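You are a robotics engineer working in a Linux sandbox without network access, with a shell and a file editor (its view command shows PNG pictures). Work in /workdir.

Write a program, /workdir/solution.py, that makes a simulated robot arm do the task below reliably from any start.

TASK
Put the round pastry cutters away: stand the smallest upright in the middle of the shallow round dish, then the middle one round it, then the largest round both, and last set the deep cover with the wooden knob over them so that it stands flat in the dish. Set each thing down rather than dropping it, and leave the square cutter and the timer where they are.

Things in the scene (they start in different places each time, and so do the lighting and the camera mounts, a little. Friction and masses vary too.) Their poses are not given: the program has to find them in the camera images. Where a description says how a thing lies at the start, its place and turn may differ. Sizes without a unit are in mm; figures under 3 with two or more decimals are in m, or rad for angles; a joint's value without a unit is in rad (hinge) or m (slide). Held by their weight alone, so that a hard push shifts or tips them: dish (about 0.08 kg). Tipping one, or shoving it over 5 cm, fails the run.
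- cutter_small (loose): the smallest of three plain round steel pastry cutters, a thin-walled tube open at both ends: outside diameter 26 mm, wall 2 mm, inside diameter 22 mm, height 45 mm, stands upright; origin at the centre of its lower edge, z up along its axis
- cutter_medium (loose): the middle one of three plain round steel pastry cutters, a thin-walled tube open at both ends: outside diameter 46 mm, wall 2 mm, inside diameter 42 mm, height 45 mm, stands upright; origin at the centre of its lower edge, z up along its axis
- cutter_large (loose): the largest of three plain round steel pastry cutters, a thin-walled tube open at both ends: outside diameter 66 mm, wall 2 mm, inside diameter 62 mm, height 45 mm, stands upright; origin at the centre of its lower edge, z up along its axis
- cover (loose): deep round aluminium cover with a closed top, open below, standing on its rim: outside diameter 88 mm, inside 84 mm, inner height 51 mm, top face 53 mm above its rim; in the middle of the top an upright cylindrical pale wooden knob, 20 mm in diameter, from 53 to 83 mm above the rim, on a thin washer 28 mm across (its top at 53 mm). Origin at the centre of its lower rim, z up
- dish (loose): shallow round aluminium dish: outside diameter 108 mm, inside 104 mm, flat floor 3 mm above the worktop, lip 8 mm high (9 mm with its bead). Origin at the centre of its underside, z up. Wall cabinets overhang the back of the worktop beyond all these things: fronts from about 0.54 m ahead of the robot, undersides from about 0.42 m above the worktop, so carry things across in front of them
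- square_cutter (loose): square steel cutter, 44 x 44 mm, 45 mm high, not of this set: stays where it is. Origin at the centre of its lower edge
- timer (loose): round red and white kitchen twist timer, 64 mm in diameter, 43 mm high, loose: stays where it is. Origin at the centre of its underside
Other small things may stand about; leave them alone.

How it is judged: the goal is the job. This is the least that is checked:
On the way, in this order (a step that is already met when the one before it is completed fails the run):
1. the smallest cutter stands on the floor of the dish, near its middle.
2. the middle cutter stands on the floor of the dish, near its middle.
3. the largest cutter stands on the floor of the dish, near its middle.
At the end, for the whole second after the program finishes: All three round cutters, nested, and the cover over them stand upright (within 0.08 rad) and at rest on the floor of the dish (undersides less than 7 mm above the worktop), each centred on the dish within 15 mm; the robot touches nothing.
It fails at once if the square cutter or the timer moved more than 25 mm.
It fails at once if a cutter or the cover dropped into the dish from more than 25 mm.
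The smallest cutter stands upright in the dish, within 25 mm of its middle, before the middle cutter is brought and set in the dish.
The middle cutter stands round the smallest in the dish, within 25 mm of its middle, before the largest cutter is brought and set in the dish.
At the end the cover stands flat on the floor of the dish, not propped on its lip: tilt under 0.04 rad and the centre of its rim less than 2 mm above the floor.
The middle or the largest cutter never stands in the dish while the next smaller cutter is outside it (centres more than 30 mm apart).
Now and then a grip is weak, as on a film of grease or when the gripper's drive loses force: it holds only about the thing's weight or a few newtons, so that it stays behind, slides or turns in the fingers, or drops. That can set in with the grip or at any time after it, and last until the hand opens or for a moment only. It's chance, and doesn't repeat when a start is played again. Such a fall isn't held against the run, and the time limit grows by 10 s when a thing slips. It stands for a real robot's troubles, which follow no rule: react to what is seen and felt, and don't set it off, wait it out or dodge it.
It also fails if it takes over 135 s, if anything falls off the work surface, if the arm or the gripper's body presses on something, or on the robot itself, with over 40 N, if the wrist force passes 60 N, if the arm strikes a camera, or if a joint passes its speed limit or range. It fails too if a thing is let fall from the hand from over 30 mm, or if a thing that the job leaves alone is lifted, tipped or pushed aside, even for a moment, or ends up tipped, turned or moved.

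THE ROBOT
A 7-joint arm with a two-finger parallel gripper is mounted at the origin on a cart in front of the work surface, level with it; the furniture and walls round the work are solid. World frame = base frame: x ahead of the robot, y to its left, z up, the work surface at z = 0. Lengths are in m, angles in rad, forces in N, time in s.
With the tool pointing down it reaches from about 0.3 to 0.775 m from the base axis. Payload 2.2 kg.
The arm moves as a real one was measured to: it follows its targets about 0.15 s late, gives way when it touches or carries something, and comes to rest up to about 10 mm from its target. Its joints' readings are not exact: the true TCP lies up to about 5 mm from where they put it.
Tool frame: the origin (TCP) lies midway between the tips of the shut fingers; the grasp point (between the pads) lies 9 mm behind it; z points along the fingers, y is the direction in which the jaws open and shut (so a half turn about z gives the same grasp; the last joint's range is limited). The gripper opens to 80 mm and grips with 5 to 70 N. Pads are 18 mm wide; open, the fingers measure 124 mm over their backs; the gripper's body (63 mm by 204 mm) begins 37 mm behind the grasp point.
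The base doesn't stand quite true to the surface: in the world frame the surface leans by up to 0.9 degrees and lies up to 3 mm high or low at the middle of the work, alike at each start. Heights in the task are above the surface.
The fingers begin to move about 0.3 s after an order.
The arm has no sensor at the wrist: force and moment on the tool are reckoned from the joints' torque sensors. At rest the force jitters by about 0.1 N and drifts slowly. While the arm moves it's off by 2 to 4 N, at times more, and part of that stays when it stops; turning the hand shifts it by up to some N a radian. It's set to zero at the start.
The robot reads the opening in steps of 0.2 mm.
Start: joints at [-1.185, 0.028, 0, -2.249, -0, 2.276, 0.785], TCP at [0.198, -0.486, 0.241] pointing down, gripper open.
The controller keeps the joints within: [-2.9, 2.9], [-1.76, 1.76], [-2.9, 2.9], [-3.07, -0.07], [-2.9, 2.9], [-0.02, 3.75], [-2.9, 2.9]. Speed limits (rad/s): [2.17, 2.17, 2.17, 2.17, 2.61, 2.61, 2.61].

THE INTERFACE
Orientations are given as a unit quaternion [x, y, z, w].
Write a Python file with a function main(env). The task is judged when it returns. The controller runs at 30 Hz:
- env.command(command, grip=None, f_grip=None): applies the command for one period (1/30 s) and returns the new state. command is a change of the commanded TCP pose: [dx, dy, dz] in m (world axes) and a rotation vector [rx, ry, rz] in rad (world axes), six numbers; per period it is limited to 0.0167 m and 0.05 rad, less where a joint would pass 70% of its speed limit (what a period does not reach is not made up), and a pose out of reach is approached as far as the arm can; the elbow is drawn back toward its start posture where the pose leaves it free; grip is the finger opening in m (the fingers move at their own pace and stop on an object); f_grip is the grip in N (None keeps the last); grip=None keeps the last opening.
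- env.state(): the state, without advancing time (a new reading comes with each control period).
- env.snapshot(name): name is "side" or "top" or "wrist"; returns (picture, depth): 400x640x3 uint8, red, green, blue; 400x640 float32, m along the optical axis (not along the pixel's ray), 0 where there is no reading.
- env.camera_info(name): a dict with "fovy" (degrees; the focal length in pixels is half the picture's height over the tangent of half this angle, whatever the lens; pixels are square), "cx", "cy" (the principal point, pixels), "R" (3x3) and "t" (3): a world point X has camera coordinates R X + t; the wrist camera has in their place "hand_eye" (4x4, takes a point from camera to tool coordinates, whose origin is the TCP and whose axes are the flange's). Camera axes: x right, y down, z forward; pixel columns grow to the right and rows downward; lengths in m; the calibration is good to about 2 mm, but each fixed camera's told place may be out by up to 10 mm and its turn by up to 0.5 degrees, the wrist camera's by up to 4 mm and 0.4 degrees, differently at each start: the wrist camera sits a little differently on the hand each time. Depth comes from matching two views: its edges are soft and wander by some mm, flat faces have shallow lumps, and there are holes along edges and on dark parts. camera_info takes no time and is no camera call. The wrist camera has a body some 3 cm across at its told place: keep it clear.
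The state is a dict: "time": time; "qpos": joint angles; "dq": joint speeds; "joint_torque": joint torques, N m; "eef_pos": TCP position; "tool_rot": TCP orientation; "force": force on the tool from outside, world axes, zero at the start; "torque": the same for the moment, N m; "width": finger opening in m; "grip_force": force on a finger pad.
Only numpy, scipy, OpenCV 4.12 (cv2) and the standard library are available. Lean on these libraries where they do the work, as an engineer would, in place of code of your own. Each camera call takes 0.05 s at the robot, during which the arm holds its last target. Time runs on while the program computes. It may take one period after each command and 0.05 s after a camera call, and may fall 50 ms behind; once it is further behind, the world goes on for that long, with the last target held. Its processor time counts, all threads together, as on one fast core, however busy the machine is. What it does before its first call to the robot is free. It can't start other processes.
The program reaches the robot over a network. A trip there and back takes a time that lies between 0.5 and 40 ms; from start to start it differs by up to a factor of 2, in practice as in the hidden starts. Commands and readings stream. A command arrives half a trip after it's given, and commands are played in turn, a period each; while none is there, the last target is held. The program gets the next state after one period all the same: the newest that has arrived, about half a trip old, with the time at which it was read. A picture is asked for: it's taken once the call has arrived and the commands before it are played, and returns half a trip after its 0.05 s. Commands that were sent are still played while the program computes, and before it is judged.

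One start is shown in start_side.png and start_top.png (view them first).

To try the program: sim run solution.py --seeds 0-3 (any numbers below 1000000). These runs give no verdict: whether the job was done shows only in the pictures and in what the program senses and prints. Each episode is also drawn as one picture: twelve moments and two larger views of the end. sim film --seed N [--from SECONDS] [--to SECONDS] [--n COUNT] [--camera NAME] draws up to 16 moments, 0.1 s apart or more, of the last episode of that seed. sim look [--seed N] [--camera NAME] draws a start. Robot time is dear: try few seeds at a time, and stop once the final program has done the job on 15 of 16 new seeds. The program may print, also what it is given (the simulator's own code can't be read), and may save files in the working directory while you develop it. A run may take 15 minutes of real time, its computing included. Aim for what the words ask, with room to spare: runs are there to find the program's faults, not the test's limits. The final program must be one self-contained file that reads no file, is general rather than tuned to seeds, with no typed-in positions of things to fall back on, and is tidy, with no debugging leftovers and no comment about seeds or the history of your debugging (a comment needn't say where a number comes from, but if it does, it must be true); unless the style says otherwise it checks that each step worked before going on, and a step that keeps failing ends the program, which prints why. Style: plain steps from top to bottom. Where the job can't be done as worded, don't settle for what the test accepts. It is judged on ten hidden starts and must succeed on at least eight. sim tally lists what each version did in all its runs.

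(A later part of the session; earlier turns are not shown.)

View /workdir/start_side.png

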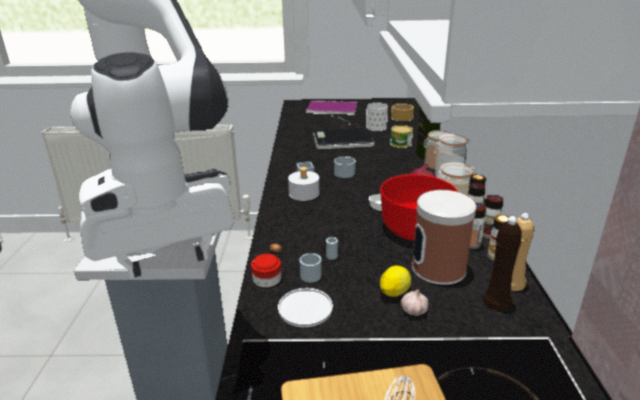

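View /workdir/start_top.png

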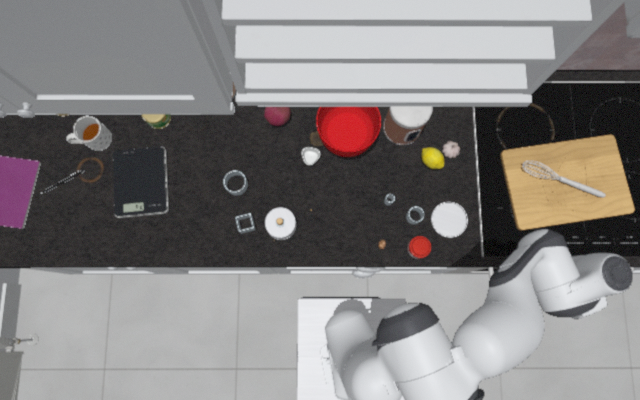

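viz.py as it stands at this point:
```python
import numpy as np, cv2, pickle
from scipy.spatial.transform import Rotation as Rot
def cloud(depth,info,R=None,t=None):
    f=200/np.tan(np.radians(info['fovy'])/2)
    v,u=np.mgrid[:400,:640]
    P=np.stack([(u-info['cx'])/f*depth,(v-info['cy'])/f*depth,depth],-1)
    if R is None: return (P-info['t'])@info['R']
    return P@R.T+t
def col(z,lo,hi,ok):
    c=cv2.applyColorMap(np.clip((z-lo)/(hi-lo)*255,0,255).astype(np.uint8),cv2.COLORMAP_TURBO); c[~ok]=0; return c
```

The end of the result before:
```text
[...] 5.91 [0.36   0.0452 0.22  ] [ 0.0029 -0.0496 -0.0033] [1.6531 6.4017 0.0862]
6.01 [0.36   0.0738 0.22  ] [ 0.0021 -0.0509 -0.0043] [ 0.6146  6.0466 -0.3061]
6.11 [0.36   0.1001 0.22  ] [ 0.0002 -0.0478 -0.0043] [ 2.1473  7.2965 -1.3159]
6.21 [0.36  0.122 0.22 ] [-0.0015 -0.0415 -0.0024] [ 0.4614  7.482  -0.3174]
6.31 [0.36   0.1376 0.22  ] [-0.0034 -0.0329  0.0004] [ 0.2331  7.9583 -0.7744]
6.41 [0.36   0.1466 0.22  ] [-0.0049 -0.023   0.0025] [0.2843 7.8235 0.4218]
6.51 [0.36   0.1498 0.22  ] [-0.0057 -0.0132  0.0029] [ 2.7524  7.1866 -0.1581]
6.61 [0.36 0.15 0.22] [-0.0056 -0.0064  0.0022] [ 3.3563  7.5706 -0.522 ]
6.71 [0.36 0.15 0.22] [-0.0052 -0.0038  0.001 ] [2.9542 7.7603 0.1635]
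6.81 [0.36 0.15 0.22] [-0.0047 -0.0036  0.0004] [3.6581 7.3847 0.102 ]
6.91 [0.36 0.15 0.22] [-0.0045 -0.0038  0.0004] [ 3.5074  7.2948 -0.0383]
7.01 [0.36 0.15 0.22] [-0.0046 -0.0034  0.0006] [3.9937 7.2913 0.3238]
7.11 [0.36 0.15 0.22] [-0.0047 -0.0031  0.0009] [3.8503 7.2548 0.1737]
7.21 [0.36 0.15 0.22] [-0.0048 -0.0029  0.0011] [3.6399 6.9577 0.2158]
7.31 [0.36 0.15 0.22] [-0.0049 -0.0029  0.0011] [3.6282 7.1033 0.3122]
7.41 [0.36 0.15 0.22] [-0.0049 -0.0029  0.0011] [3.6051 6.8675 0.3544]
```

```bash
cd /workdir; cat > probe2.py <<'E'
import numpy as np, pickle, time
from collections import deque
from scipy.spatial.transform import Rotation as Rot
def down(yaw,tilt=0): return Rot.from_euler('ZYX',[yaw,-tilt,np.pi])
def main(env):
    np.set_printoptions(precision=4,suppress=True)
    s=env.state()
    d={'shots':[],'log':[]}
    d['top']=(env.snapshot('top'),env.camera_info('top'))
    d['wi']=env.camera_info('wrist')
    past=deque([(s['eef_pos'],Rot.from_quat(s['tool_rot']))]*6,maxlen=6)
    def step(p,R):
        s=env.state()
        lp,lR=past[-1]; op,oR=past[0]
        e=np.r_[op-s['eef_pos'],(oR*Rot.from_quat(s['tool_rot']).inv()).as_rotvec()]
        mv=np.r_[p-op,(R*oR.inv()).as_rotvec()]
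        for sl,t in ((slice(0,3),5e-4),(slice(3,6),.003)):
            e[sl]-=mv[sl]*(e[sl]@mv[sl])/(mv[sl]@mv[sl]+t*t)
        s=env.command(np.r_[p-lp,(R*lR.inv()).as_rotvec()]+0.09*e)
        past.append((p,R)); d['log'].append((p,R.as_quat(),s)); return s
    def move(p,R,v=.26,hold=10,shot=True):
        p=np.array(p)
        p0,R0=past[-1];rv=(R*R0.inv()).as_rotvec();n=int(30*max(.5,np.hypot(np.linalg.norm(p-p0)/v,np.linalg.norm(rv)/.8)))
        for i in range(1,n+1):
            a=(1-np.cos(np.pi*i/n))/2
            step(p0+a*(p-p0),Rot.from_rotvec(a*rv)*R0)
        for i in range(hold): s=step(p,R)
        print('%.1f'%s['time'],p,s['eef_pos']-p,(Rot.from_quat(s['tool_rot'])*R.inv()).as_rotvec(),s['force'],s['qpos'])
        if shot: d['shots'].append((env.snapshot('wrist'),env.state()))
    for y in (-.2,0,.2,.4): move([.37,y,.25],down(0,.38))
    if abs(d['wi']['cx']-321.497)<.01:
      move([.4,.2,.11],down(0),hold=30)
      move([.4,.2,.025],down(0),v=.06,hold=30)
      move([.4,.2,.11],down(0),v=.1,hold=20)
      move([.3,0.05,.11],down(0),hold=30)
      move([.3,0.05,.025],down(0),v=.06,hold=30)
    pickle.dump(d,open('data/p2_%.2f.pkl'%d['wi']['cx'],'wb'))
E
sim run probe2.py --seeds 1-4; ls data
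```

```text
seed 1: ran (17.73 s)
  peaks (forces smoothed over 0.04 s; joint_speed as a share of its limit): {'wrist_N': 2.73, 'joint_speed': 0.64}
  printed:
    2.4 [ 0.37 -0.2   0.25] [-0.0011 -0.0004  0.0008] [ 0.0015 -0.0008 -0.0126] [-0.028   6.3098  0.6621] [-0.5311 -0.4228  0.0181 -2.8054  0.4353  2.6823 -0.0779]
    3.6 [0.37 0.   0.25] [-0.0101  0.0021  0.0033] [-0.0238 -0.0248 -0.0223] [0.8576 8.258  0.836 ] [-0.2982 -0.7392  0.4549 -3.0162  0.5364  2.6866  0.4706]
    4.8 [0.37 0.2  0.25] [ 0.0002 -0.0025 -0.0032] [ 0.0116 -0.0002 -0.013 ] [0.1053 6.0534 0.8574] [-0.2144 -0.5786  0.8653 -2.8065  0.5014  2.6866  1.0114]
    5.9 [0.37 0.4  0.25] [ 0.0134 -0.01   -0.0013] [ 0.0045  0.0123 -0.0177] [0.3289 5.8264 2.0274] [-0.688  -0.2852  1.5282 -2.3678  0.0085  2.5963  1.6703]
    8.1 [0.4  0.2  0.11] [ 0.0035 -0.0003  0.0033] [-0.0191 -0.0131 -0.0013] [3.286  5.8305 1.5538] [-0.3458  0.1536  0.7734 -2.5629 -0.2839  2.6609  1.4612]
    10.5 [0.4   0.2   0.025] [ 0.0004  0.0009 -0.0013] [-0.0021 -0.0019 -0.0154] [3.0564 6.3322 1.0551] [ 0.2006  0.3831  0.204  -2.5295 -0.3253  2.8938  1.5069]
    12.1 [0.4  0.2  0.11] [-0.0031 -0.0017 -0.0031] [0.0019 0.0005 0.0006] [ 3.2794  4.7802 -0.846 ] [ 0.2175  0.1142  0.2357 -2.5889 -0.0577  2.6997  1.2886]
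    13.9 [0.3  0.05 0.11] [-0.0008 -0.0009 -0.    ] [ 0.0054 -0.0069 -0.0009] [ 3.1896  7.4479 -0.6578] [ 0.0028 -0.2518  0.2076 -3.0315  0.1605  2.7886  0.8399]
    16.4 [0.3   0.05  0.025] [ 0.0017  0.0002 -0.0028] [-0.0009  0.0027  0.0014] [ 1.4238  5.5292 -0.9447] [ 0.0822  0.1996 -0.0158 -2.9514 -0.3531  3.1486  1.2038]
seed 2: ran (17.77 s)
  peaks (forces smoothed over 0.04 s; joint_speed as a share of its limit): {'wrist_N': 2.73, 'joint_speed': 0.64}
  printed:
    2.4 [ 0.37 -0.2   0.25] [-0.0011 -0.0003  0.0009] [ 0.0014 -0.0008 -0.0128] [-0.9431  0.7208  0.7448] [-0.5314 -0.423   0.0186 -2.8054  0.4352  2.6822 -0.0774]
    3.6 [0.37 0.   0.25] [-0.01    0.002   0.0035] [-0.0243 -0.0253 -0.0224] [ 1.024  -0.1154  1.7573] [-0.298  -0.7396  0.4547 -3.0163  0.5355  2.6869  0.4712]
    4.8 [0.37 0.2  0.25] [ 0.     -0.0024 -0.0034] [ 0.0133  0.0007 -0.012 ] [1.2304 2.0262 1.4256] [-0.2133 -0.5778  0.8645 -2.8067  0.5044  2.6869  1.0084]
    6.0 [0.37 0.4  0.25] [ 0.0133 -0.0101 -0.0016] [ 0.0034  0.0115 -0.0177] [-0.1883  0.8559  1.6505] [-0.6884 -0.287   1.5292 -2.3684  0.009   2.5966  1.6705]
    8.1 [0.4  0.2  0.11] [ 0.0043 -0.0002  0.0035] [-0.0193 -0.0142  0.0027] [-0.1025  1.6737  0.0488] [-0.3508  0.1555  0.7776 -2.5608 -0.2888  2.6601  1.4603]
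    10.6 [0.4   0.2   0.025] [ 0.0004  0.0009 -0.0015] [-0.0025 -0.0024 -0.0148] [-0.6131 -0.2102 -0.816 ] [ 0.2013  0.3837  0.2029 -2.5293 -0.3276  2.8945  1.5082]
    12.1 [0.4  0.2  0.11] [-0.0033 -0.0019 -0.0034] [0.0018 0.0011 0.0006] [ 0.7466  0.4518 -0.8806] [ 0.216   0.1145  0.2368 -2.5894 -0.0578  2.6998  1.2884]
    13.9 [0.3  0.05 0.11] [-0.0011 -0.0013  0.0002] [ 0.0051 -0.008  -0.0005] [ 0.8476  0.8298 -0.8567] [-0.0049 -0.2545  0.2172 -3.0334  0.1677  2.789   0.8343]
    16.4 [0.3   0.05  0.025] [ 0.0018  0.0002 -0.0031] [-0.0008  0.0028  0.0015] [-0.5285  3.0436  1.5915] [ 0.0779  0.2011 -0.0157 -2.9497 -0.3688  3.1484  1.2151]
seed 3: stopped at 10.45 s: the force at the wrist passed 60 N (10.45 s)
  peaks (forces smoothed over 0.04 s; joint_speed as a share of its limit): {'wrist_N': 60.14, 'joint_speed': 0.64}
  printed:
    2.4 [ 0.37 -0.2   0.25] [-0.0011 -0.0003  0.0009] [ 0.0015 -0.0008 -0.0128] [-2.4162 -1.7878 -3.6516] [-0.5314 -0.423   0.0186 -2.8054  0.4352  2.6822 -0.0774]
    3.6 [0.37 0.   0.25] [-0.01    0.002   0.0035] [-0.0243 -0.0253 -0.0224] [-2.9562 -1.3209 -2.541 ] [-0.298  -0.7396  0.4547 -3.0163  0.5355  2.6869  0.4712]
    4.8 [0.37 0.2  0.25] [ 0.     -0.0024 -0.0034] [ 0.0133  0.0007 -0.012 ] [-3.5798 -0.351  -1.5823] [-0.2133 -0.5778  0.8645 -2.8067  0.5044  2.6869  1.0084]
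    6.0 [0.37 0.4  0.25] [ 0.0133 -0.0101 -0.0016] [ 0.0034  0.0115 -0.0177] [ 0.2783 -1.4759 -3.1429] [-0.6884 -0.287   1.5292 -2.3684  0.009   2.5966  1.6705]
    8.1 [0.4  0.2  0.11] [ 0.0043 -0.0002  0.0035] [-0.0193 -0.0142  0.0027] [-1.4604 -0.751  -1.8016] [-0.3508  0.1555  0.7776 -2.5608 -0.2888  2.6601  1.4603]
seed 4: ran (17.87 s)
  peaks (forces smoothed over 0.04 s; joint_speed as a share of its limit): {'wrist_N': 2.72, 'joint_speed': 0.64}
  printed:
    2.4 [ 0.37 -0.2   0.25] [-0.0011 -0.0003  0.0009] [ 0.0014 -0.0007 -0.013 ] [3.2235 0.0562 0.6566] [-0.5316 -0.4233  0.0191 -2.8055  0.4351  2.6821 -0.0769]
    3.6 [0.37 0.   0.25] [-0.0099  0.002   0.0037] [-0.0247 -0.0258 -0.0224] [ 7.0655 -0.3772  1.1179] [-0.298  -0.7396  0.4543 -3.0161  0.5345  2.6873  0.4717]
    4.8 [0.37 0.2  0.25] [-0.0001 -0.0022 -0.0036] [ 0.0149  0.0019 -0.0109] [ 4.9641 -0.9192  0.3445] [-0.2123 -0.5768  0.8634 -2.8068  0.5073  2.6869  1.0051]
    6.0 [0.37 0.4  0.25] [ 0.0129 -0.0101 -0.0019] [ 0.0023  0.0106 -0.0176] [ 5.0246 -0.6776  0.1194] [-0.6881 -0.2889  1.5297 -2.3691  0.0097  2.5969  1.6706]
    8.1 [0.4  0.2  0.11] [ 0.0051 -0.      0.0037] [-0.0191 -0.0153  0.0069] [ 7.2004  1.3184 -1.4943] [-0.356   0.1578  0.7819 -2.5588 -0.2939  2.6599  1.4594]
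    10.6 [0.4   0.2   0.025] [ 0.0004  0.0007 -0.0018] [-0.0032 -0.0029 -0.0136] [ 4.9292 -0.6939  1.4689] [ 0.2023  0.3844  0.2014 -2.5292 -0.3301  2.8952  1.509 ]
    12.2 [0.4  0.2  0.11] [-0.0036 -0.0021 -0.0037] [0.0016 0.0018 0.0007] [ 7.4714  0.9087 -0.6965] [ 0.2146  0.1146  0.238  -2.5901 -0.0579  2.6999  1.2882]
    14.0 [0.3  0.05 0.11] [-0.0015 -0.0017  0.0004] [ 0.0048 -0.0095 -0.    ] [6.6987 0.9571 0.4102] [-0.0137 -0.2579  0.2281 -3.0355  0.176   2.7893  0.8278]
    16.5 [0.3   0.05  0.025] [ 0.0019  0.0003 -0.0032] [-0.0008  0.0029  0.0017] [ 5.3343 -1.0139  1.2068] [ 0.0728  0.2026 -0.0153 -2.948  -0.3862  3.1482  1.2277]
seed 1 drawn, picture: /workdir/pics/film_6_1.png
seed 2 drawn, picture: /workdir/pics/film_6_2.png
seed 3 drawn, picture: /workdir/pics/film_6_3.png
seed 4 drawn, picture: /workdir/pics/film_6_4.png
4 run
p0.pkl
p1.pkl
p2_321.50.pkl
```

```bash
cd /workdir; cat > an2.py <<'E'
from viz import *
np.set_printoptions(precision=1,suppress=True,linewidth=190,sign=' ',floatmode='fixed')
d=pickle.load(open('data/p2_321.50.pkl','rb'))
L=d['log']
for i in range(170,len(L),3):
  p,q,s=L[i]; po=L[i-6][0]
  print('%.2f'%s['time'],p*1000,(s['eef_pos']-po)*1000,1000*(Rot.from_quat(s['tool_rot'])*Rot.from_quat(L[i-6][1]).inv()).as_rotvec(),s['force'],np.round(s['qpos']*1000).astype(int))
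H=d['wi']['hand_eye']
rows=[]
for (im,de),s in d['shots'][:4]:
  R=Rot.from_quat(s['tool_rot']).as_matrix()
  W=cloud(de,d['wi'],R@H[:3,:3],R@H[:3,3]+s['eef_pos'])
  rows.append(np.hstack([im[...,::-1],col(W[...,2],-.01,.07,de>0)]))
cv2.imwrite('m.png',np.vstack(rows[:4]))
E
python3 an2.py
```

View /workdir/m.png

```text
6.10 [ 370.3  398.0  248.6] [11.1 -4.6 -0.8] [ 11.6  20.0 -14.4] [-0.8  2.4  1.1] [ -697  -271  1544 -2359     0  2591  1681]
6.20 [ 371.9  387.4  241.2] [ 8.9 -2.3 -1.1] [ 11.6  20.9 -12.7] [-0.4  2.1  1.1] [ -697  -270  1550 -2357    -3  2589  1687]
6.30 [ 374.7  368.9  228.2] [ 7.9 -2.6 -1.7] [  4.3  20.7 -14.0] [ 0.5  1.8  1.6] [ -697  -270  1549 -2360    -6  2585  1688]
6.40 [ 378.4  344.0  210.8] [ 7.2 -4.2 -1.8] [-10.5  11.7 -26.3] [-0.5  2.9  1.3] [ -696  -267  1536 -2381   -12  2585  1688]
6.50 [ 382.7  315.1  190.6] [ 7.1 -9.5 -1.5] [-34.1   2.5 -42.3] [-2.7  1.5 -0.3] [ -694  -253  1505 -2418   -24  2585  1674]
6.60 [ 387.3  284.9  169.4] [  6.4 -15.9  -0.2] [-58.8  -1.2 -49.6] [-1.6  1.6  0.2] [ -694  -222  1460 -2464   -41  2586  1640]
6.70 [ 391.6  256.0  149.2] [  4.6 -20.7   1.2] [-76.5  -7.1 -44.8] [ 0.5  0.9 -1.0] [ -703  -168  1410 -2513   -88  2599  1609]
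6.80 [ 395.3  231.1  131.8] [  3.8 -23.6   3.3] [-81.7 -18.6 -32.7] [ 1.0  0.7 -0.9] [ -712   -88  1344 -2555  -182  2621  1600]
6.90 [ 398.1  212.6  118.8] [  3.9 -23.0   4.6] [-58.2 -19.1 -19.0] [ 0.1  1.0  0.0] [ -709    11  1253 -2580  -267  2645  1576]
7.00 [ 399.7  202.0  111.4] [  2.2 -19.3   1.5] [-16.5  -5.1  -6.8] [ 0.1 -0.9  1.2] [ -695   112  1157 -2591  -322  2665  1534]
7.10 [ 400.0  200.0  110.0] [ -2.1 -12.3  -5.6] [ 29.0  14.8   2.7] [-0.7 -1.2 -0.5] [ -670   202  1073 -2592  -354  2685  1494]
7.20 [ 400.0  200.0  110.0] [ -7.5  -3.8 -14.0] [ 66.9  33.2   9.2] [-2.4  0.5 -0.5] [ -640   267  1012 -2591  -367  2705  1468]
7.30 [ 400.0  200.0  110.0] [ -9.8   2.8 -20.0] [ 85.2  46.8  14.8] [-2.3  0.8 -0.5] [ -603   299   974 -2583  -368  2714  1460]
7.40 [ 400.0  200.0  110.0] [ -7.9   8.0 -20.3] [ 83.7  43.3  25.1] [-1.8  2.7 -0.1] [ -564   301   946 -2572  -368  2714  1460]
7.50 [ 400.0  200.0  110.0] [ -3.7  12.2 -17.9] [ 77.2  30.5  35.9] [-2.0  2.9 -0.6] [ -527   294   922 -2560  -368  2714  1460]
7.60 [ 400.0  200.0  110.0] [  0.6  12.5 -14.3] [ 64.4  14.1  39.3] [-1.5  2.0 -0.1] [ -494   275   895 -2554  -363  2714  1460]
7.70 [ 400.0  200.0  110.0] [  3.6   9.7 -10.1] [ 45.2   0.7  35.5] [-1.2  1.1 -1.6] [ -463   247   869 -2554  -352  2708  1460]
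7.80 [ 400.0  200.0  110.0] [ 5.5  6.1 -5.3] [22.5 -8.0 28.3] [-1.2  2.0 -1.7] [ -432   217   844 -2554  -337  2693  1460]
7.90 [ 400.0  200.0  110.0] [ 6.3  3.2 -0.7] [  2.0 -12.8  19.5] [-1.0  1.1 -1.3] [ -401   189   819 -2554  -319  2677  1460]
8.00 [ 400.0  200.0  110.0] [ 5.5  1.0  2.5] [-12.9 -14.4   9.7] [-0.2  0.6 -0.5] [ -370   167   794 -2557  -301  2665  1460]
8.18 [ 400.0  200.0  109.9] [ 1.8 -1.6  3.9] [-24.2 -12.3 -10.0] [-0.5  1.0 -0.0] [ -319   142   749 -2568  -269  2659  1460]
8.28 [ 400.0  200.0  108.1] [ 0.4 -2.1  3.6] [-25.8 -10.4 -16.9] [-0.7  1.2 -0.1] [ -299   137   731 -2572  -259  2659  1460]
8.38 [ 400.0  200.0  104.3] [-0.2 -2.4  3.2] [-25.4  -7.7 -20.3] [-0.4  1.4 -0.1] [ -283   136   716 -2573  -250  2659  1457]
8.48 [ 400.0  200.0   98.7] [-0.9 -3.5  3.7] [-25.5  -3.4 -19.5] [ 0.5  1.0  0.0] [ -263   136   695 -2574  -241  2659  1447]
8.58 [ 400.0  200.0   91.4] [-2.0 -5.1  5.7] [-28.9   0.3 -15.9] [-0.2  0.7 -0.9] [ -240   136   670 -2576  -239  2658  1441]
8.68 [ 400.0  200.0   83.0] [-3.8 -6.3  8.8] [-32.7   4.9 -12.9] [-0.0  0.3 -0.0] [ -213   138   643 -2579  -239  2659  1438]
8.78 [ 400.0  200.0   73.8] [-5.1 -5.6 11.5] [-27.9   8.0 -11.9] [ 0.2 -0.2 -0.8] [ -183   149   613 -2581  -239  2672  1437]
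8.88 [ 400.0  200.0   64.3] [-5.7 -3.9 12.7] [-16.8  10.5 -10.6] [ 1.0  0.7  0.0] [ -153   170   579 -2581  -243  2696  1437]
8.98 [ 400.0  200.0   55.0] [-5.9 -3.2 12.4] [-5.7 11.2 -3.0] [ 1.5  1.1 -0.4] [ -122   199   541 -2581  -258  2728  1437]
9.08 [ 400.0  200.0   46.3] [-5.6 -3.0 11.5] [  3.7  10.8   7.6] [ 0.3  1.4 -0.6] [  -91   231   501 -2579  -279  2760  1437]
9.18 [ 400.0  200.0   38.6] [-4.0 -2.5 11.0] [  9.9   9.5  14.7] [-0.2 -0.3 -0.6] [  -58   263   460 -2571  -302  2788  1443]
9.28 [ 400.0  200.0   32.4] [-2.2 -1.3 10.7] [ 12.4   7.8  16.7] [ 0.4 -0.4 -1.1] [  -22   293   419 -2561  -323  2811  1457]
9.38 [ 400.0  200.0   27.9] [-0.7  0.1 10.4] [ 11.9   6.3  15.5] [-0.9  0.9 -0.3] [   16   319   380 -2550  -340  2829  1473]
9.48 [ 400.0  200.0   25.5] [  0.3   1.2  10.0] [  9.4   4.9  12.2] [-0.9  0.2  0.1] [   51   339   344 -2540  -352  2842  1488]
9.58 [ 400.0  200.0   25.0] [ 1.0  1.9  9.7] [ 6.0  3.5  8.3] [-1.3  0.0  0.2] [   83   352   314 -2534  -356  2852  1499]
9.68 [ 400.0  200.0   25.0] [ 1.6  2.1  9.6] [ 2.3  1.4  5.3] [-0.9  0.4  0.8] [  108   359   290 -2530  -356  2857  1505]
9.78 [ 400.0  200.0   25.0] [ 2.1  1.8  9.3] [-1.7 -1.6  4.3] [-1.0  0.6  1.1] [  127   359   273 -2529  -356  2860  1508]
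9.88 [ 400.0  200.0   25.0] [ 2.4  1.1  8.7] [-5.3 -4.1  4.1] [-1.1  0.6  0.6] [  143   359   258 -2529  -356  2863  1509]
9.98 [ 400.0  200.0   25.0] [ 2.6  0.3  7.5] [-8.2 -5.8  4.5] [-0.9  0.1  0.3] [  157   361   243 -2529  -356  2867  1510]
10.08 [ 400.0  200.0   25.0] [ 2.2 -0.2  5.3] [-9.5 -6.2  5.0] [-0.8  0.5  0.1] [  170   366   230 -2529  -356  2873  1510]
10.18 [ 400.0  200.0   25.0] [ 1.6 -0.5  2.6] [-9.5 -5.8  5.4] [-0.8 -0.0 -0.5] [  180   373   219 -2529  -356  2880  1510]
10.28 [ 400.0  200.0   25.0] [ 1.0 -0.5  0.3] [-8.1 -5.1  2.9] [-0.6  0.1 -0.7] [  188   379   212 -2529  -353  2887  1510]
10.38 [ 400.0  200.0   25.0] [ 0.6 -0.1 -1.1] [-5.8 -3.9 -3.4] [-0.4  0.2 -0.7] [  194   383   207 -2529  -345  2892  1510]
10.48 [ 400.0  200.0   25.0] [ 0.4  0.5 -1.5] [ -3.8  -3.0 -11.0] [-0.5 -0.2 -1.2] [  199   384   204 -2529  -335  2894  1510]
10.67 [ 400.0  200.0   25.3] [ 0.4  1.2 -1.6] [ -0.5  -0.8 -16.7] [-0.3 -0.1 -0.8] [  205   384   201 -2529  -314  2895  1499]
10.77 [ 400.0  200.0   30.3] [ 0.4  1.1 -1.6] [  0.5   0.1 -16.2] [-0.2 -0.3 -0.8] [  207   384   200 -2529  -307  2895  1492]
10.87 [ 400.0  200.0   40.4] [ 0.5  1.1 -1.9] [  1.9   1.1 -14.4] [-0.4 -0.2 -1.0] [  208   384   199 -2529  -299  2895  1484]
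10.97 [ 400.0  200.0   54.4] [ 1.6  1.0 -5.8] [  5.2   0.9 -11.8] [-0.4 -0.6 -1.9] [  208   381   199 -2529  -285  2895  1467]
11.07 [ 400.0  200.0   70.2] [ 5.8  2.4 -9.5] [13.6 -9.6 -9.0] [-0.0 -1.0 -2.2] [  208   367   202 -2529  -262  2895  1444]
11.17 [ 400.0  200.0   85.6] [ 10.0   5.5 -11.0] [ 21.0 -22.2  -5.4] [ 0.6  1.0 -1.1] [  208   335   210 -2532  -229  2882  1417]
11.27 [ 400.0  200.0   98.5] [ 11.0   7.4 -10.3] [ 19.8 -25.8  -2.0] [ 0.4  1.6  0.4] [  207   286   223 -2540  -190  2846  1389]
11.37 [ 400.0  200.0  107.0] [ 9.1  7.0 -8.3] [ 13.4 -23.1   0.6] [-0.6  0.8  0.5] [  206   230   235 -2551  -151  2798  1361]
11.47 [ 400.0  200.0  110.0] [ 5.2  4.2 -6.4] [  5.3 -17.0   2.1] [-1.0  0.2  1.0] [  206   177   242 -2565  -118  2752  1337]
11.57 [ 400.0  200.0  110.0] [ 0.8  0.3 -5.3] [ -1.7 -10.2   2.6] [-1.1  0.6 -0.1] [  206   138   244 -2579   -96  2720  1318]
11.67 [ 400.0  200.0  110.0] [-3.2 -2.8 -4.8] [-5.7 -4.1  2.8] [-0.2  0.1 -0.6] [  206   118   244 -2591   -84  2705  1307]
11.77 [ 400.0  200.0  110.0] [-5.6 -4.1 -5.3] [-5.9  1.1  2.7] [ 0.3  0.6 -0.8] [  206   114   244 -2596   -76  2703  1301]
11.87 [ 400.0  200.0  110.0] [-6.0 -4.2 -5.5] [-4.1  3.6  2.1] [ 0.6  0.5 -0.3] [  206   114   244 -2597   -70  2702  1296]
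11.97 [ 400.0  200.0  110.0] [-5.8 -3.8 -5.4] [-1.7  4.3  1.4] [ 0.7  0.4 -0.1] [  207   114   244 -2596   -64  2702  1292]
12.07 [ 400.0  200.0  110.0] [-4.5 -2.8 -4.4] [ 0.7  2.5  0.9] [ 1.2  0.1 -0.4] [  211   114   241 -2593   -60  2702  1289]
12.25 [ 399.4  199.1  110.0] [-1.3 -0.6 -1.8] [ 2.3 -0.3  0.3] [ 1.0  0.6 -0.7] [  225   114   229 -2583   -56  2695  1288]
12.35 [ 390.5  185.7  110.0] [-0.5  0.0 -1.0] [ 2.0 -0.3  0.2] [ 1.5  0.5 -0.5] [  231   114   223 -2580   -54  2692  1288]
12.45 [ 372.7  159.0  110.0] [-0.7 -1.3 -1.4] [ 0.3  3.9 -0.4] [ 1.8  2.2 -0.1] [  235   112   217 -2582   -51  2688  1282]
12.55 [ 350.0  125.0  110.0] [ 1.3 -1.1 -4.1] [-4.6 17.3 -2.2] [ 2.1  2.5 -0.5] [  235    97   198 -2611   -36  2688  1252]
12.65 [ 327.3   91.0  110.0] [ 2.2 -2.1 -7.8] [-13.9  41.4  -5.1] [ 0.2  1.5 -0.2] [  230    54   163 -2678   -13  2688  1194]
12.75 [ 309.5   64.3  110.0] [ 2.3 -4.6 -8.5] [-19.8  61.5  -9.0] [ 0.6  1.7 -1.4] [  211   -17   119 -2771     8  2690  1117]
12.85 [ 300.6   50.9  110.0] [ 2.0 -6.1 -5.7] [-17.0  62.8 -11.8] [-1.7 -1.1  1.1] [  185  -105    72 -2871    17  2701  1038]
12.95 [ 300.0   50.0  110.0] [ 0.1 -4.7 -0.8] [ -8.9  47.7 -10.9] [-0.1 -1.7 -0.5] [  161  -194    34 -2959    18  2716   974]
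13.05 [ 300.0   50.0  110.0] [-3.0 -0.8  4.7] [-0.9 20.6 -3.7] [-0.1 -0.3 -1.2] [  152  -267    18 -3019    19  2732   942]
13.15 [ 300.0   50.0  110.0] [-7.0  2.3  9.5] [10.7 -3.8  2.4] [-0.9 -0.0  0.1] [  142  -311    46 -3049    61  2744   912]
13.25 [ 300.0   50.0  110.0] [-7.6  6.4 11.9] [ 19.5 -18.5   8.0] [-1.2  1.1  0.5] [  100  -328   124 -3058   145  2751   862]
13.35 [ 300.0   50.0  110.0] [-6.8  6.0 11.8] [ 16.4 -26.2  10.9] [-0.8  0.7 -0.2] [   66  -328   170 -3060   175  2760   841]
13.45 [ 300.0   50.0  110.0] [-5.8  3.0 11.1] [ 11.4 -29.8   8.3] [-1.4  0.1  0.3] [   44  -324   187 -3060   176  2767   837]
13.55 [ 300.0   50.0  110.0] [-5.5  0.1  8.7] [  8.7 -28.7   2.4] [-1.7  0.5  0.4] [   27  -314   196 -3060   176  2777   834]
13.65 [ 300.0   50.0  110.0] [-5.3 -1.5  5.6] [  7.1 -23.9  -2.7] [-0.2  1.2 -0.2] [   15  -297   203 -3057   176  2785   834]
13.75 [ 300.0   50.0  110.0] [-3.9 -1.7  2.9] [  6.4 -17.2  -4.3] [-0.1  1.1 -0.9] [    5  -278   210 -3048   175  2789   834]
13.85 [ 300.0   50.0  110.0] [-1.9 -1.4  0.8] [  5.5 -10.1  -1.7] [ 0.8  0.4 -1.0] [   -3  -260   216 -3037   170  2789   834]
14.03 [ 300.0   50.0  109.5] [ 1.4 -0.7 -1.9] [ 3.8 -1.2  4.9] [ 0.6  0.9 -1.7] [  -13  -235   222 -3021   160  2789   834]
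14.13 [ 300.0   50.0  107.1] [ 2.0 -0.5 -2.8] [ 3.5  1.5  6.5] [ 0.8  1.2 -1.5] [  -15  -229   224 -3017   157  2789   834]
14.23 [ 300.0   50.0  102.6] [ 1.7 -0.4 -3.0] [ 2.7  3.7  8.4] [ 1.0  1.3 -1.5] [  -17  -226   226 -3016   156  2789   834]
14.33 [ 300.0   50.0   96.4] [ 1.3 -0.4 -1.9] [  1.3   5.4  11.1] [ 0.9  1.7 -1.1] [  -20  -220   229 -3016   153  2793   835]
14.43 [ 300.0   50.0   88.8] [ 1.3 -0.5 -0.5] [-0.7  4.9 11.7] [ 0.7  1.5 -0.9] [  -25  -206   234 -3016   146  2807   840]
14.53 [ 300.0   50.0   80.0] [ 1.0 -0.8  0.4] [-3.6  4.2 10.5] [ 0.7  1.4 -0.8] [  -33  -181   240 -3017   133  2833   851]
14.63 [ 300.0   50.0   70.7] [ 0.4 -1.2  0.5] [-7.1  3.5  8.6] [ 1.4  2.2 -0.1] [  -46  -147   248 -3017   110  2868   870]
14.73 [ 300.0   50.0   61.2] [-0.4 -1.8  0.4] [-11.0   2.7   7.0] [ 1.5  1.7 -1.2] [  -65  -105   256 -3017    70  2910   900]
14.83 [ 300.0   50.0   52.0] [-1.7 -2.4  0.3] [-15.3   1.1   6.6] [-0.5  0.7 -1.2] [  -87   -59   259 -3017     1  2956   949]
14.93 [ 300.0   50.0   43.6] [-2.6 -1.3  0.7] [-18.0  -1.2   8.1] [-0.1  1.7 -1.3] [ -105   -12   250 -3013  -105  2999  1027]
15.03 [ 300.0   50.0   36.3] [-1.9 -1.0  1.4] [-15.4  -3.7   5.4] [-1.0  2.5 -0.3] [ -102    35   211 -3003  -223  3037  1110]
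15.13 [ 300.0   50.0   30.7] [-0.5 -2.7  1.4] [-8.7 -3.8 -1.2] [-1.7  2.2 -0.3] [  -79    82   153 -2989  -304  3070  1164]
15.23 [ 300.0   50.0   26.9] [ 0.3 -3.2  0.6] [-1.9 -1.0 -6.1] [-0.7  1.3  0.2] [  -44   125   101 -2976  -342  3099  1189]
15.33 [ 300.0   50.0   25.1] [ 0.8 -2.0 -0.6] [ 2.8  2.3 -7.7] [-0.6  2.3 -0.7] [  -11   160    65 -2964  -356  3120  1201]
15.43 [ 300.0   50.0   25.0] [ 1.2 -0.3 -1.6] [ 5.1  4.7 -7.2] [ 0.5  2.0  0.3] [   15   185    41 -2956  -360  3135  1208]
15.53 [ 300.0   50.0   25.0] [ 1.6  1.0 -2.5] [ 5.3  5.6 -5.6] [-0.3  2.7  1.1] [   35   198    26 -2951  -361  3143  1212]
15.63 [ 300.0   50.0   25.0] [ 1.8  1.5 -3.0] [ 4.1  4.7 -3.9] [-0.5  2.8  1.3] [   49   201    14 -2949  -362  3146  1214]
15.73 [ 300.0   50.0   25.0] [ 2.0  1.3 -2.9] [ 2.6  3.4 -2.3] [-0.4  2.4  1.4] [   60   201     4 -2949  -363  3147  1215]
15.83 [ 300.0   50.0   25.0] [ 2.1  1.0 -2.9] [ 1.2  2.7 -0.9] [-0.6  2.9  1.2] [   69   201    -5 -2949  -365  3148  1215]
15.93 [ 300.0   50.0   25.0] [ 2.2  0.6 -2.9] [ 0.1  2.4  0.0] [-0.7  3.1  1.4] [   74   201   -11 -2949  -366  3148  1215]
16.03 [ 300.0   50.0   25.0] [ 2.2  0.4 -3.0] [-0.6  2.3  0.7] [-0.8  3.0  1.8] [   77   201   -14 -2949  -367  3148  1215]
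16.13 [ 300.0   50.0   25.0] [ 2.2  0.2 -3.0] [-0.8  2.3  1.2] [-0.8  3.0  1.7] [   78   201   -16 -2949  -368  3148  1215]
16.23 [ 300.0   50.0   25.0] [ 2.2  0.2 -3.0] [-0.8  2.3  1.5] [-0.6  3.0  1.8] [   78   201   -16 -2949  -369  3148  1215]
16.33 [ 300.0   50.0   25.0] [ 1.9  0.2 -3.0] [-0.9  2.6  1.6] [-0.6  3.2  1.6] [   78   201   -16 -2949  -369  3148  1215]
```

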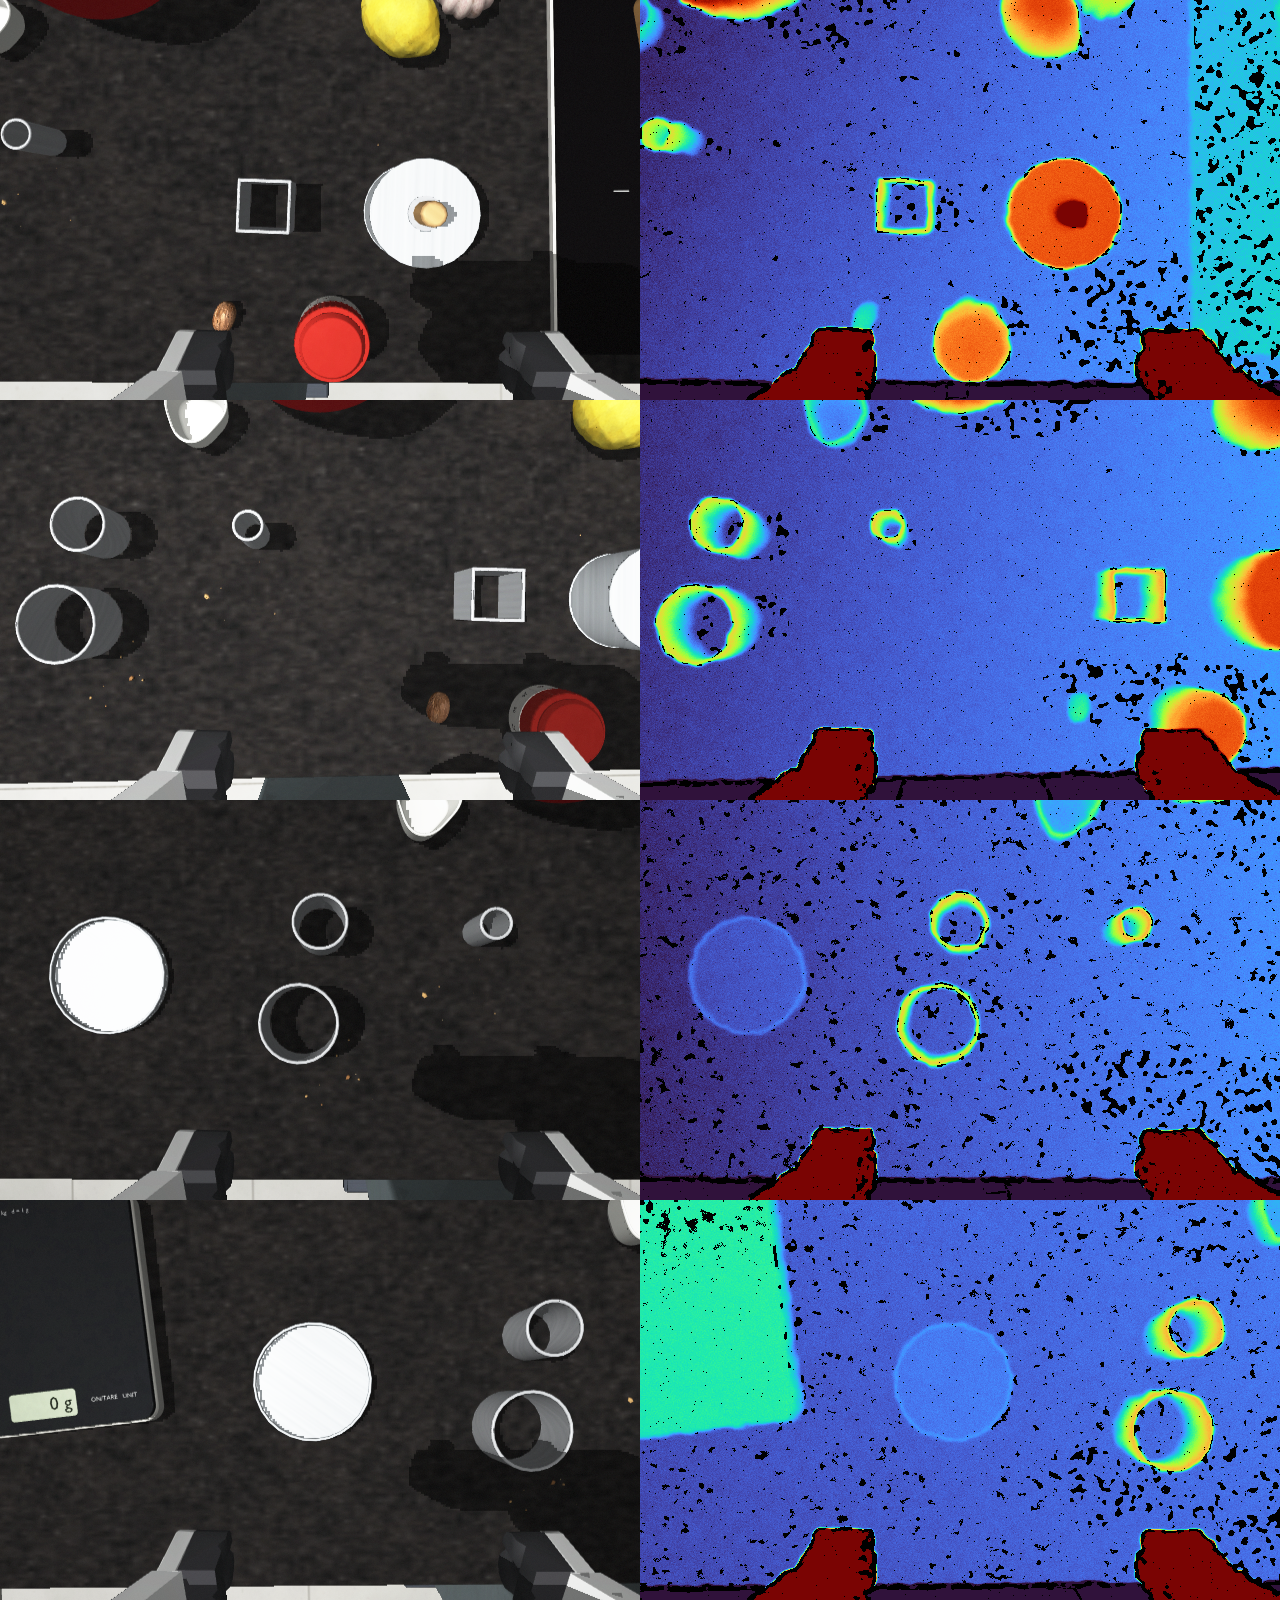

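```bash
cd /workdir; cat > solution.py <<'E'
"""Nest three round pastry cutters in the dish and set the cover over them."""
from collections import deque, namedtuple

import cv2
import numpy as np
from scipy.optimize import least_squares
from scipy.spatial.transform import Rotation

# radius and height of the body; grip: diameter between the pads; hold: TCP above the lower edge
Thing = namedtuple("Thing", "name radius height grip hold")
SMALL = Thing("smallest cutter", 0.013, 0.045, 0.026, 0.024)
MEDIUM = Thing("middle cutter", 0.023, 0.045, 0.046, 0.024)
LARGE = Thing("largest cutter", 0.033, 0.045, 0.066, 0.024)
COVER = Thing("cover", 0.044, 0.053, 0.020, 0.060)
DISH = Thing("dish", 0.054, 0.009, None, None)
WALL = 0.002
KNOB_TOP = 0.083
DISH_FLOOR = 0.003

RATE = 30
LAG = 6                 # periods by which the arm trails its target
OPEN = 0.08
GRIP_FORCE = 35
LOOK_HEIGHT = 0.11
TRIES = 4


class Trouble(Exception):
    """A step did not work."""


def pointing_down(yaw, tilt=0.0):
    return Rotation.from_euler("ZYX", [yaw, -tilt, np.pi])


# ---------------------------------------------------------------- the arm

class Arm:
    def __init__(self, env):
        self.env = env
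        self.state = env.state()
        self.path = deque([self.pose()] * LAG, maxlen=LAG)
        self.held_width = None

    def pose(self):
        return self.state["eef_pos"], Rotation.from_quat(self.state["tool_rot"])

    def error(self):
        """How far the tool is from where it should be by now: position and rotation vector."""
        (want_pos, want_rot), (pos, rot) = self.path[0], self.pose()
        return np.r_[want_pos - pos, (want_rot * rot.inv()).as_rotvec()]

    def step(self, pos, rot, steer=0.0, **grip):
        last_pos, last_rot = self.path[-1]
        change = np.r_[pos - last_pos, (rot * last_rot.inv()).as_rotvec()]
        self.state = self.env.command(change + 0.09 * np.asarray(steer) * self.error(), **grip)
        self.path.append((pos, rot))
        if self.held_width and abs(self.state["width"] - self.held_width) > 0.003:
            self.held_width = None
            raise Trouble("it slipped out of the fingers")

    def wait(self, seconds, **grip):
        for _ in range(max(1, round(seconds * RATE))):
            self.step(*self.path[-1], **grip)

    def travel(self, pos, rot, speed=0.25):
        start, start_rot = self.path[-1]
        turn = (rot * start_rot.inv()).as_rotvec()
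        seconds = max(0.4, np.hypot(np.linalg.norm(pos - start) / speed, np.linalg.norm(turn) / 0.8))
        for share in (1 - np.cos(np.linspace(0, np.pi, round(seconds * RATE) + 1)[1:])) / 2:
            self.step(start + share * (pos - start), Rotation.from_rotvec(share * turn) * start_rot)
        self.wait(0.25)

    def settle(self, tolerance=0.0015, seconds=1.5):
        for _ in range(round(seconds * RATE)):
            error = self.error()
            if np.linalg.norm(error[:3]) < tolerance and np.linalg.norm(error[3:5]) < 0.012:
                break
            self.step(*self.path[-1], steer=1)

    def slide(self, pos, speed, push=None):
        """Go straight up or down, slower while off the line. True if stopped by a push from below."""
        here, rot = self.path[-1]
        forces = deque([self.state["force"][2]], maxlen=20)
        pace, rest = 0.0, 0
        for _ in range(8 * RATE):
            left = np.linalg.norm(pos - here)
            rest = rest + 1 if left < 1e-5 else 0
            if rest > LAG:
                break
            off_line = np.linalg.norm(self.error()[:2])
            pace = min(pace + 0.006, speed * np.interp(off_line, [0.002, 0.005], [1, 0.15]), 0.012 + 4 * left)
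            here = here + (pos - here) * min(1, pace / RATE / max(left, 1e-9))
            self.step(here, rot, steer=[1, 1, 0, 1, 1, 1])
            forces.append(self.state["force"][2])
            if push and forces[-1] - np.median(forces) > push:
                return True
        return False

    def fingers(self, opening):
        self.held_width = None
        self.wait(0.4, grip=opening, f_grip=GRIP_FORCE)
        widths = deque(maxlen=5)
        for _ in range(2 * RATE):
            self.wait(1 / RATE)
            widths.append(self.state["width"])
            if len(widths) == widths.maxlen and np.ptp(widths) < 0.0005:
                break
        return self.state["width"]


# ---------------------------------------------------------------- seeing

def pixel_rays(info):
    focal = 200 / np.tan(np.radians(info["fovy"]) / 2)
    row, column = np.mgrid[:400, :640]
    return np.dstack([(column - info["cx"]) / focal, (row - info["cy"]) / focal, np.ones(row.shape)])


class WristCamera:
    def __init__(self, arm):
        self.arm = arm
        info = arm.env.camera_info("wrist")
        self.rays = pixel_rays(info) @ info["hand_eye"][:3, :3].T
        self.eye = info["hand_eye"][:3, 3].copy()
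        # The open fingertips are in the picture, and show how far off the camera's told place is.
        points = self.points()
        tips = points[points[:, 2] < 0.015]
        left, right = tips[tips[:, 1] < 0, 1], tips[tips[:, 1] > 0, 1]
        shift = [np.percentile(tips[:, 0], 90) - 0.009, (np.percentile(left, 99) + np.percentile(right, 1)) / 2]
        self.eye[:2] -= np.clip(shift, -0.005, 0.005)
        print("shift", shift, np.percentile(tips[:, 2], [50, 90]))

    def points(self):
        depth = self.arm.env.snapshot("wrist")[1]
        self.arm.state = self.arm.env.state()
        seen = (depth > 0) & (depth < 0.7)
        return self.rays[seen] * depth[seen, None] + self.eye

    def look(self):
        return View(self.points(), self.eye, *self.arm.pose())


def fit_worktop(points):
    """The plane z = a x + b y + c that most of the low points lie on."""
    low = points[::60]
    low = low[(abs(low[:, 2]) < 0.025) & (low[:, 0] > 0.22)]
    if len(low) < 100:
        raise Trouble("the worktop is not in view")
    basis = np.c_[low[:, :2], np.ones(len(low))]
    trios = np.random.default_rng(0).integers(len(low), size=(120, 3))
    planes = (np.linalg.pinv(basis[trios]) @ low[trios, 2:])[..., 0]
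    plane = planes[np.argmax((abs(planes @ basis.T - low[:, 2]) < 0.001).sum(1))]
    for _ in range(3):
        on = abs(basis @ plane - low[:, 2]) < 0.0015
        plane = np.linalg.lstsq(basis[on], low[on, 2], rcond=None)[0]
    return plane


class View:
    """One wrist picture, as points (x, y, height above the worktop) and as points in the tool frame."""

    def __init__(self, tool_points, eye, pos, rot):
        self.tool_points, self.tool_eye = tool_points, eye
        world = tool_points @ rot.as_matrix().T + pos
        self.plane = fit_worktop(world)
        self.up = np.r_[-self.plane[:2], 1.0]
        self.points = self.level(world[tool_points[:, 2] > 0.01])
        self.eye = self.level(rot.apply(eye) + pos)

    def level(self, world):
        height = world[..., 2:] - world[..., :2] @ self.plane[:2, None] - self.plane[2]
        return np.concatenate([world[..., :2] - height * self.up[:2], height], axis=-1)

    def pose(self, xy, height, yaw):
        """The tool's pose at a height above a spot, square to the worktop."""
        foot = np.r_[xy, self.plane[:2] @ xy + self.plane[2]]
        return foot + height * self.up, Rotation.from_rotvec(np.cross([0, 0, 1], self.up)) * pointing_down(yaw)

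    def band(self, low, high):
        return self.points[(self.points[:, 2] > low) & (self.points[:, 2] < high)]


def within(points, xy, radius):
    return points[np.hypot(*(points[:, :2] - xy).T) < radius]


def best_match(points, inner, outer, near=None):
    """Centre and score of the spot where the points best fill a ring and leave its surroundings empty."""
    cell, corner, shape = 0.002, np.array([0.15, -0.55]), (280, 650)
    index = np.round((points[:, :2] - corner) / cell).astype(int)
    grid = np.zeros(shape, np.float32)
    grid[tuple(index[((index >= 0) & (index < shape)).all(1)].T)] = 1
    reach = int(outer / cell) + 5
    radius = cell * np.hypot(*np.mgrid[-reach:reach + 1, -reach:reach + 1])
    ring = (radius > inner) & (radius < outer)
    inside = (radius > inner - 0.007) & (radius < inner - 0.003)
    outside = (radius > outer + 0.003) & (radius < outer + 0.007)
    score = cv2.filter2D(grid, -1, ring / ring.sum() - inside / max(inside.sum(), 1) - outside / outside.sum())
    if near is not None:
        spots = corner + cell * np.moveaxis(np.indices(shape), 0, -1)
        score[np.linalg.norm(spots - near, axis=-1) > 0.03] = -9
    return corner + cell * np.array(np.unravel_index(score.argmax(), shape)), score.max()


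def fit_ring(points, eye, radius, xy):
    """Centre of an upright thin wall, and the share of the way round on which it is found."""
    for reach in (0.006, 0.004):
        wall = points[abs(np.hypot(*(points[:, :2] - xy).T) - radius + WALL / 2) < reach, :2]
        if len(wall) < 30:
            return xy, 0.0
        wall = wall[::1 + len(wall) // 1500]
        facing = np.sum((wall - xy) * (eye[:2] - wall), axis=1) > 0
        radii = np.where(facing, radius - 0.0005, radius - WALL + 0.0005)
        xy = least_squares(lambda c: np.hypot(*(wall - c).T) - radii, xy, loss="soft_l1", f_scale=0.001).x
    offset = within(points, xy, radius + 0.009)[:, :2] - xy
    offset = offset[np.hypot(*offset.T) > radius - 0.006]
    miss = np.hypot(*offset.T) - radius + WALL / 2
    sector = (np.arctan2(offset[:, 1], offset[:, 0]) // (np.pi / 12)).astype(int)
    return xy, sum(abs(np.median(miss[sector == s])) < 0.002 for s in np.unique(sector)) / 24


def locate(view, thing, near=None):
    """Where the thing stands upright in this view, and how well it matches (1 is perfect)."""
    if thing is COVER:
        xy, score = best_match(view.band(0.047, 0.062), 0.022, thing.radius - 0.001, near)
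        xy, score = best_match(view.band(0.047, 0.095), -0.01, thing.radius - 0.001, near)
        knob = within(view.band(KNOB_TOP - 0.006, KNOB_TOP + 0.009), xy, 0.02)
        return (knob[:, :2].mean(0), score) if len(knob) > 50 else (xy, 0.0)
    points = view.band(0.0052, 0.012) if thing is DISH else view.band(0.026, 0.052)
    xy, score = best_match(points, thing.radius - 0.003, thing.radius + 0.001, near)
    xy, share = fit_ring(points, view.eye, thing.radius, xy)
    return xy, min(share, 2 * score)


def survey(arm, camera):
    """Sweep the worktop; returns where the things are and the points of all that stands on it."""
    views = []
    for y in (-0.2, 0.0, 0.2, 0.4):
        arm.travel(np.array([0.41, y, 0.23]), pointing_down(0, 0.3))
        arm.wait(0.15)
        views.append(camera.look())
    places = {}
    for thing in (DISH, SMALL, MEDIUM, LARGE, COVER):
        found = [locate(view, thing) for view in views]
        print(thing.name, [(np.round(xy, 3).tolist(), round(float(s), 2)) for xy, s in found])
        places[thing] = max(found, key=lambda f: f[1])[0]
    obstacles = np.vstack([view.band(0.012, 0.3)[::3] for view in views])
    return places, np.unique(np.round(obstacles / 0.004), axis=0) * 0.004


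# ---------------------------------------------------------------- room for the hand

def hand_gap(points, xy, height, yaw, opening):
    """Least distance from the points to the fingers, the gripper's body and the camera, or above them."""
    local = (points - [*xy, height]) @ Rotation.from_euler("z", yaw).as_matrix()
    boxes = [(0, 0, 0.011, opening / 2 + 0.018, 0.0), (0, 0, 0.032, 0.102, 0.046), (0.081, 0.012, 0.02, 0.02, 0.074)]
    return min(np.linalg.norm(np.maximum(np.c_[abs(local[:, :2] - [x, y]) - [dx, dy], low - local[:, 2]], 0), axis=1).min()
               for x, y, dx, dy, low in boxes)


def choose_yaw(obstacles, xy, thing, prefer):
    points = np.vstack([within(obstacles, xy, 0.16), [0, 0, 0]])
    azimuth = np.arctan2(xy[1], xy[0])
    yaws = [yaw for yaw in np.radians(np.arange(-90, 91, 10)) if abs(yaw - azimuth) < 1.8]
    gaps = np.array([hand_gap(points, xy, thing.hold, yaw, opening_for(thing)) for yaw in yaws])
    best = np.argmax(np.minimum(gaps, 0.02) - 0.003 * abs(np.array(yaws) - prefer))
    print("yaw %.2f gap %.3f" % (yaws[best], gaps[best]))
    return yaws[best]


def opening_for(thing):
    return min(OPEN, thing.grip + 0.022)


def without(obstacles, xy, thing):
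    return obstacles[np.hypot(*(obstacles[:, :2] - xy).T) > thing.radius + 0.012]


def carry_height(obstacles, start, end, thing):
    way = end - start
    along = np.clip((obstacles[:, :2] - start) @ way / (way @ way + 1e-9), 0, 1)
    below = np.linalg.norm(obstacles[:, :2] - start - along[:, None] * way, axis=1) < thing.radius + 0.035
    return max(0.048, obstacles[below, 2].max(initial=0)) + 0.02


# ---------------------------------------------------------------- the job

def main(env):
    arm = Arm(env)
    camera = WristCamera(arm)
    places, obstacles = survey(arm, camera)
    for thing in (SMALL, MEDIUM, LARGE, COVER):
      for attempt in range(3):
       try:
        others = without(obstacles, places[thing], thing)
        yaw = choose_yaw(others, places[thing], thing, 0)
        arm.wait(0, grip=opening_for(thing))
        arm.travel(np.r_[places[thing], LOOK_HEIGHT], pointing_down(yaw))
        arm.wait(0.1)
        view = camera.look()
        xy, score = locate(view, thing, places[thing])
        print("%.1f" % arm.state["time"], thing.name, xy, score, xy - places[thing])
        if score < 0.6:
            return
        arm.travel(*view.pose(xy, LOOK_HEIGHT - 0.01, yaw))
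        arm.settle(0.003, 0.6)
        hit = arm.slide(view.pose(xy, thing.hold, yaw)[0], 0.06, push=6)
        print(" down", hit, arm.error())
        width = arm.fingers(0.0)
        print(" width", width, arm.state["grip_force"])
        arm.held_width = width
        camera.look()
        dish_yaw = choose_yaw(without(others, places[DISH], DISH), places[DISH], thing, yaw)
        height = carry_height(others, xy, places[DISH], thing) + thing.hold
        arm.travel(*view.pose(xy, height, yaw), speed=0.09)
        arm.travel(np.r_[places[DISH], height], pointing_down(dish_yaw), speed=0.2)
        arm.wait(0.1)
        view = camera.look()
        dish, score = fit_ring(view.band(0.0052, 0.012), view.eye, DISH.radius, places[DISH])
        print("%.1f dish" % arm.state["time"], dish, score, dish - places[DISH])
        arm.travel(*view.pose(dish, 0.062 + thing.hold, dish_yaw), speed=0.08)
        arm.settle(0.002, 1.0)
        hit = arm.slide(view.pose(dish, thing.hold + DISH_FLOOR - 0.004, dish_yaw)[0], 0.04, push=4)
        print(" set", hit, arm.error(), view.level(arm.state["eef_pos"])[2] - thing.hold)
        arm.fingers(opening_for(thing))
        arm.slide(view.pose(dish, thing.hold + 0.03, dish_yaw)[0], 0.05)
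        arm.travel(*view.pose(dish, LOOK_HEIGHT, dish_yaw), speed=0.1)
        arm.wait(0.1)
        view = camera.look()
        dish, s1 = locate(view, DISH, dish)
        xy, s2 = locate(view, thing, dish)
        print("%.1f placed" % arm.state["time"], dish, s1, xy - dish, s2)
        places[DISH] = dish
        obstacles = others
        break
       except Trouble as trouble:
        print("%.1f" % arm.state["time"], "TROUBLE", trouble)
        arm.fingers(OPEN)
        arm.travel(np.r_[arm.state["eef_pos"][:2], 0.13], arm.path[-1][1], speed=0.1)
        camera.look()
E
cat > rec.py <<'E'

_main = main
def main(env):
    import pickle, sys, traceback, builtins, zlib
    np.set_printoptions(precision=4, suppress=True, linewidth=200)
    d = {'shots': [], 'log': [], 'wi': env.camera_info('wrist'), 'ti': env.camera_info('top'), 'si': env.camera_info('side'), 'text': []}
    class Env:
        def __getattr__(self, n): return getattr(env, n)
        def command(self, c, **k):
            k = _hook(env.state(), k) if '_hook' in globals() else k
            s = env.command(c, **k); d['log'].append((np.array(c), k, s)); return s
        def snapshot(self, n):
            r = env.snapshot(n); d['shots'].append((n, r, env.state())); return r
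    try:
        _main(Env())
    except Exception:
        print(traceback.format_exc())
    finally:
        key = '%04d' % (zlib.crc32(d['wi']['hand_eye'].tobytes()) % 10000)
        print('record', key)
        pickle.dump(d, open('data/r_%s.pkl' % key, 'wb'))
E
cat > go.sh <<'E'
#!/bin/bash
cd /workdir; cat solution.py $2 rec.py > dev.py; sim run dev.py --seeds $1
E
chmod +x go.sh
cat > t1.py <<'E'
from solution import *
import pickle,time
d=pickle.load(open('data/p2_321.50.pkl','rb'))
H=d['wi']['hand_eye']; rays=pixel_rays(d['wi'])@H[:3,:3].T
for (im,de),s in d['shots'][:4]:
    t=time.time(); seen=(de>0)&(de<.7)
    v=View(rays[seen]*de[seen,None]+H[:3,3],H[:3,3],s['eef_pos'],Rotation.from_quat(s['tool_rot'])); t1=time.time()
    print([(th.name,np.round(xy,3).tolist(),round(float(sc),2)) for th in (DISH,SMALL,MEDIUM,LARGE,COVER) for xy,sc in [locate(v,th)]],t1-t,time.time()-t1)
E
python3 t1.py
```

```text
[('dish', [0.396, -0.283], 0.93), ('smallest cutter', [0.394, -0.151], 0.46), ('middle cutter', [0.404, -0.141], 0.62), ('largest cutter', [0.607, -0.32], 0.25), ('cover', [0.398, -0.272], 0.99)] 0.12221050262451172 0.22447872161865234
[('dish', [0.402, -0.282], 0.21), ('smallest cutter', [0.47, 0.066], 1.0), ('middle cutter', [0.475, 0.208], 1.0), ('largest cutter', [0.391, 0.227], 1.0), ('cover', [0.288, -0.18], 0.0)] 0.0859215259552002 0.22636771202087402
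[('dish', [0.438, 0.408], 1.0), ('smallest cutter', [0.471, 0.067], 1.0), ('middle cutter', [0.476, 0.209], 1.0), ('largest cutter', [0.392, 0.228], 1.0), ('cover', [0.286, 0.292], 0.0)] 0.06792378425598145 0.19787049293518066
[('dish', [0.436, 0.413], 1.0), ('smallest cutter', [0.405, 0.249], 0.25), ('middle cutter', [0.475, 0.215], 1.0), ('largest cutter', [0.392, 0.234], 1.0), ('cover', [0.288, 0.236], 0.0)] 0.06870651245117188 0.17660927772521973
```

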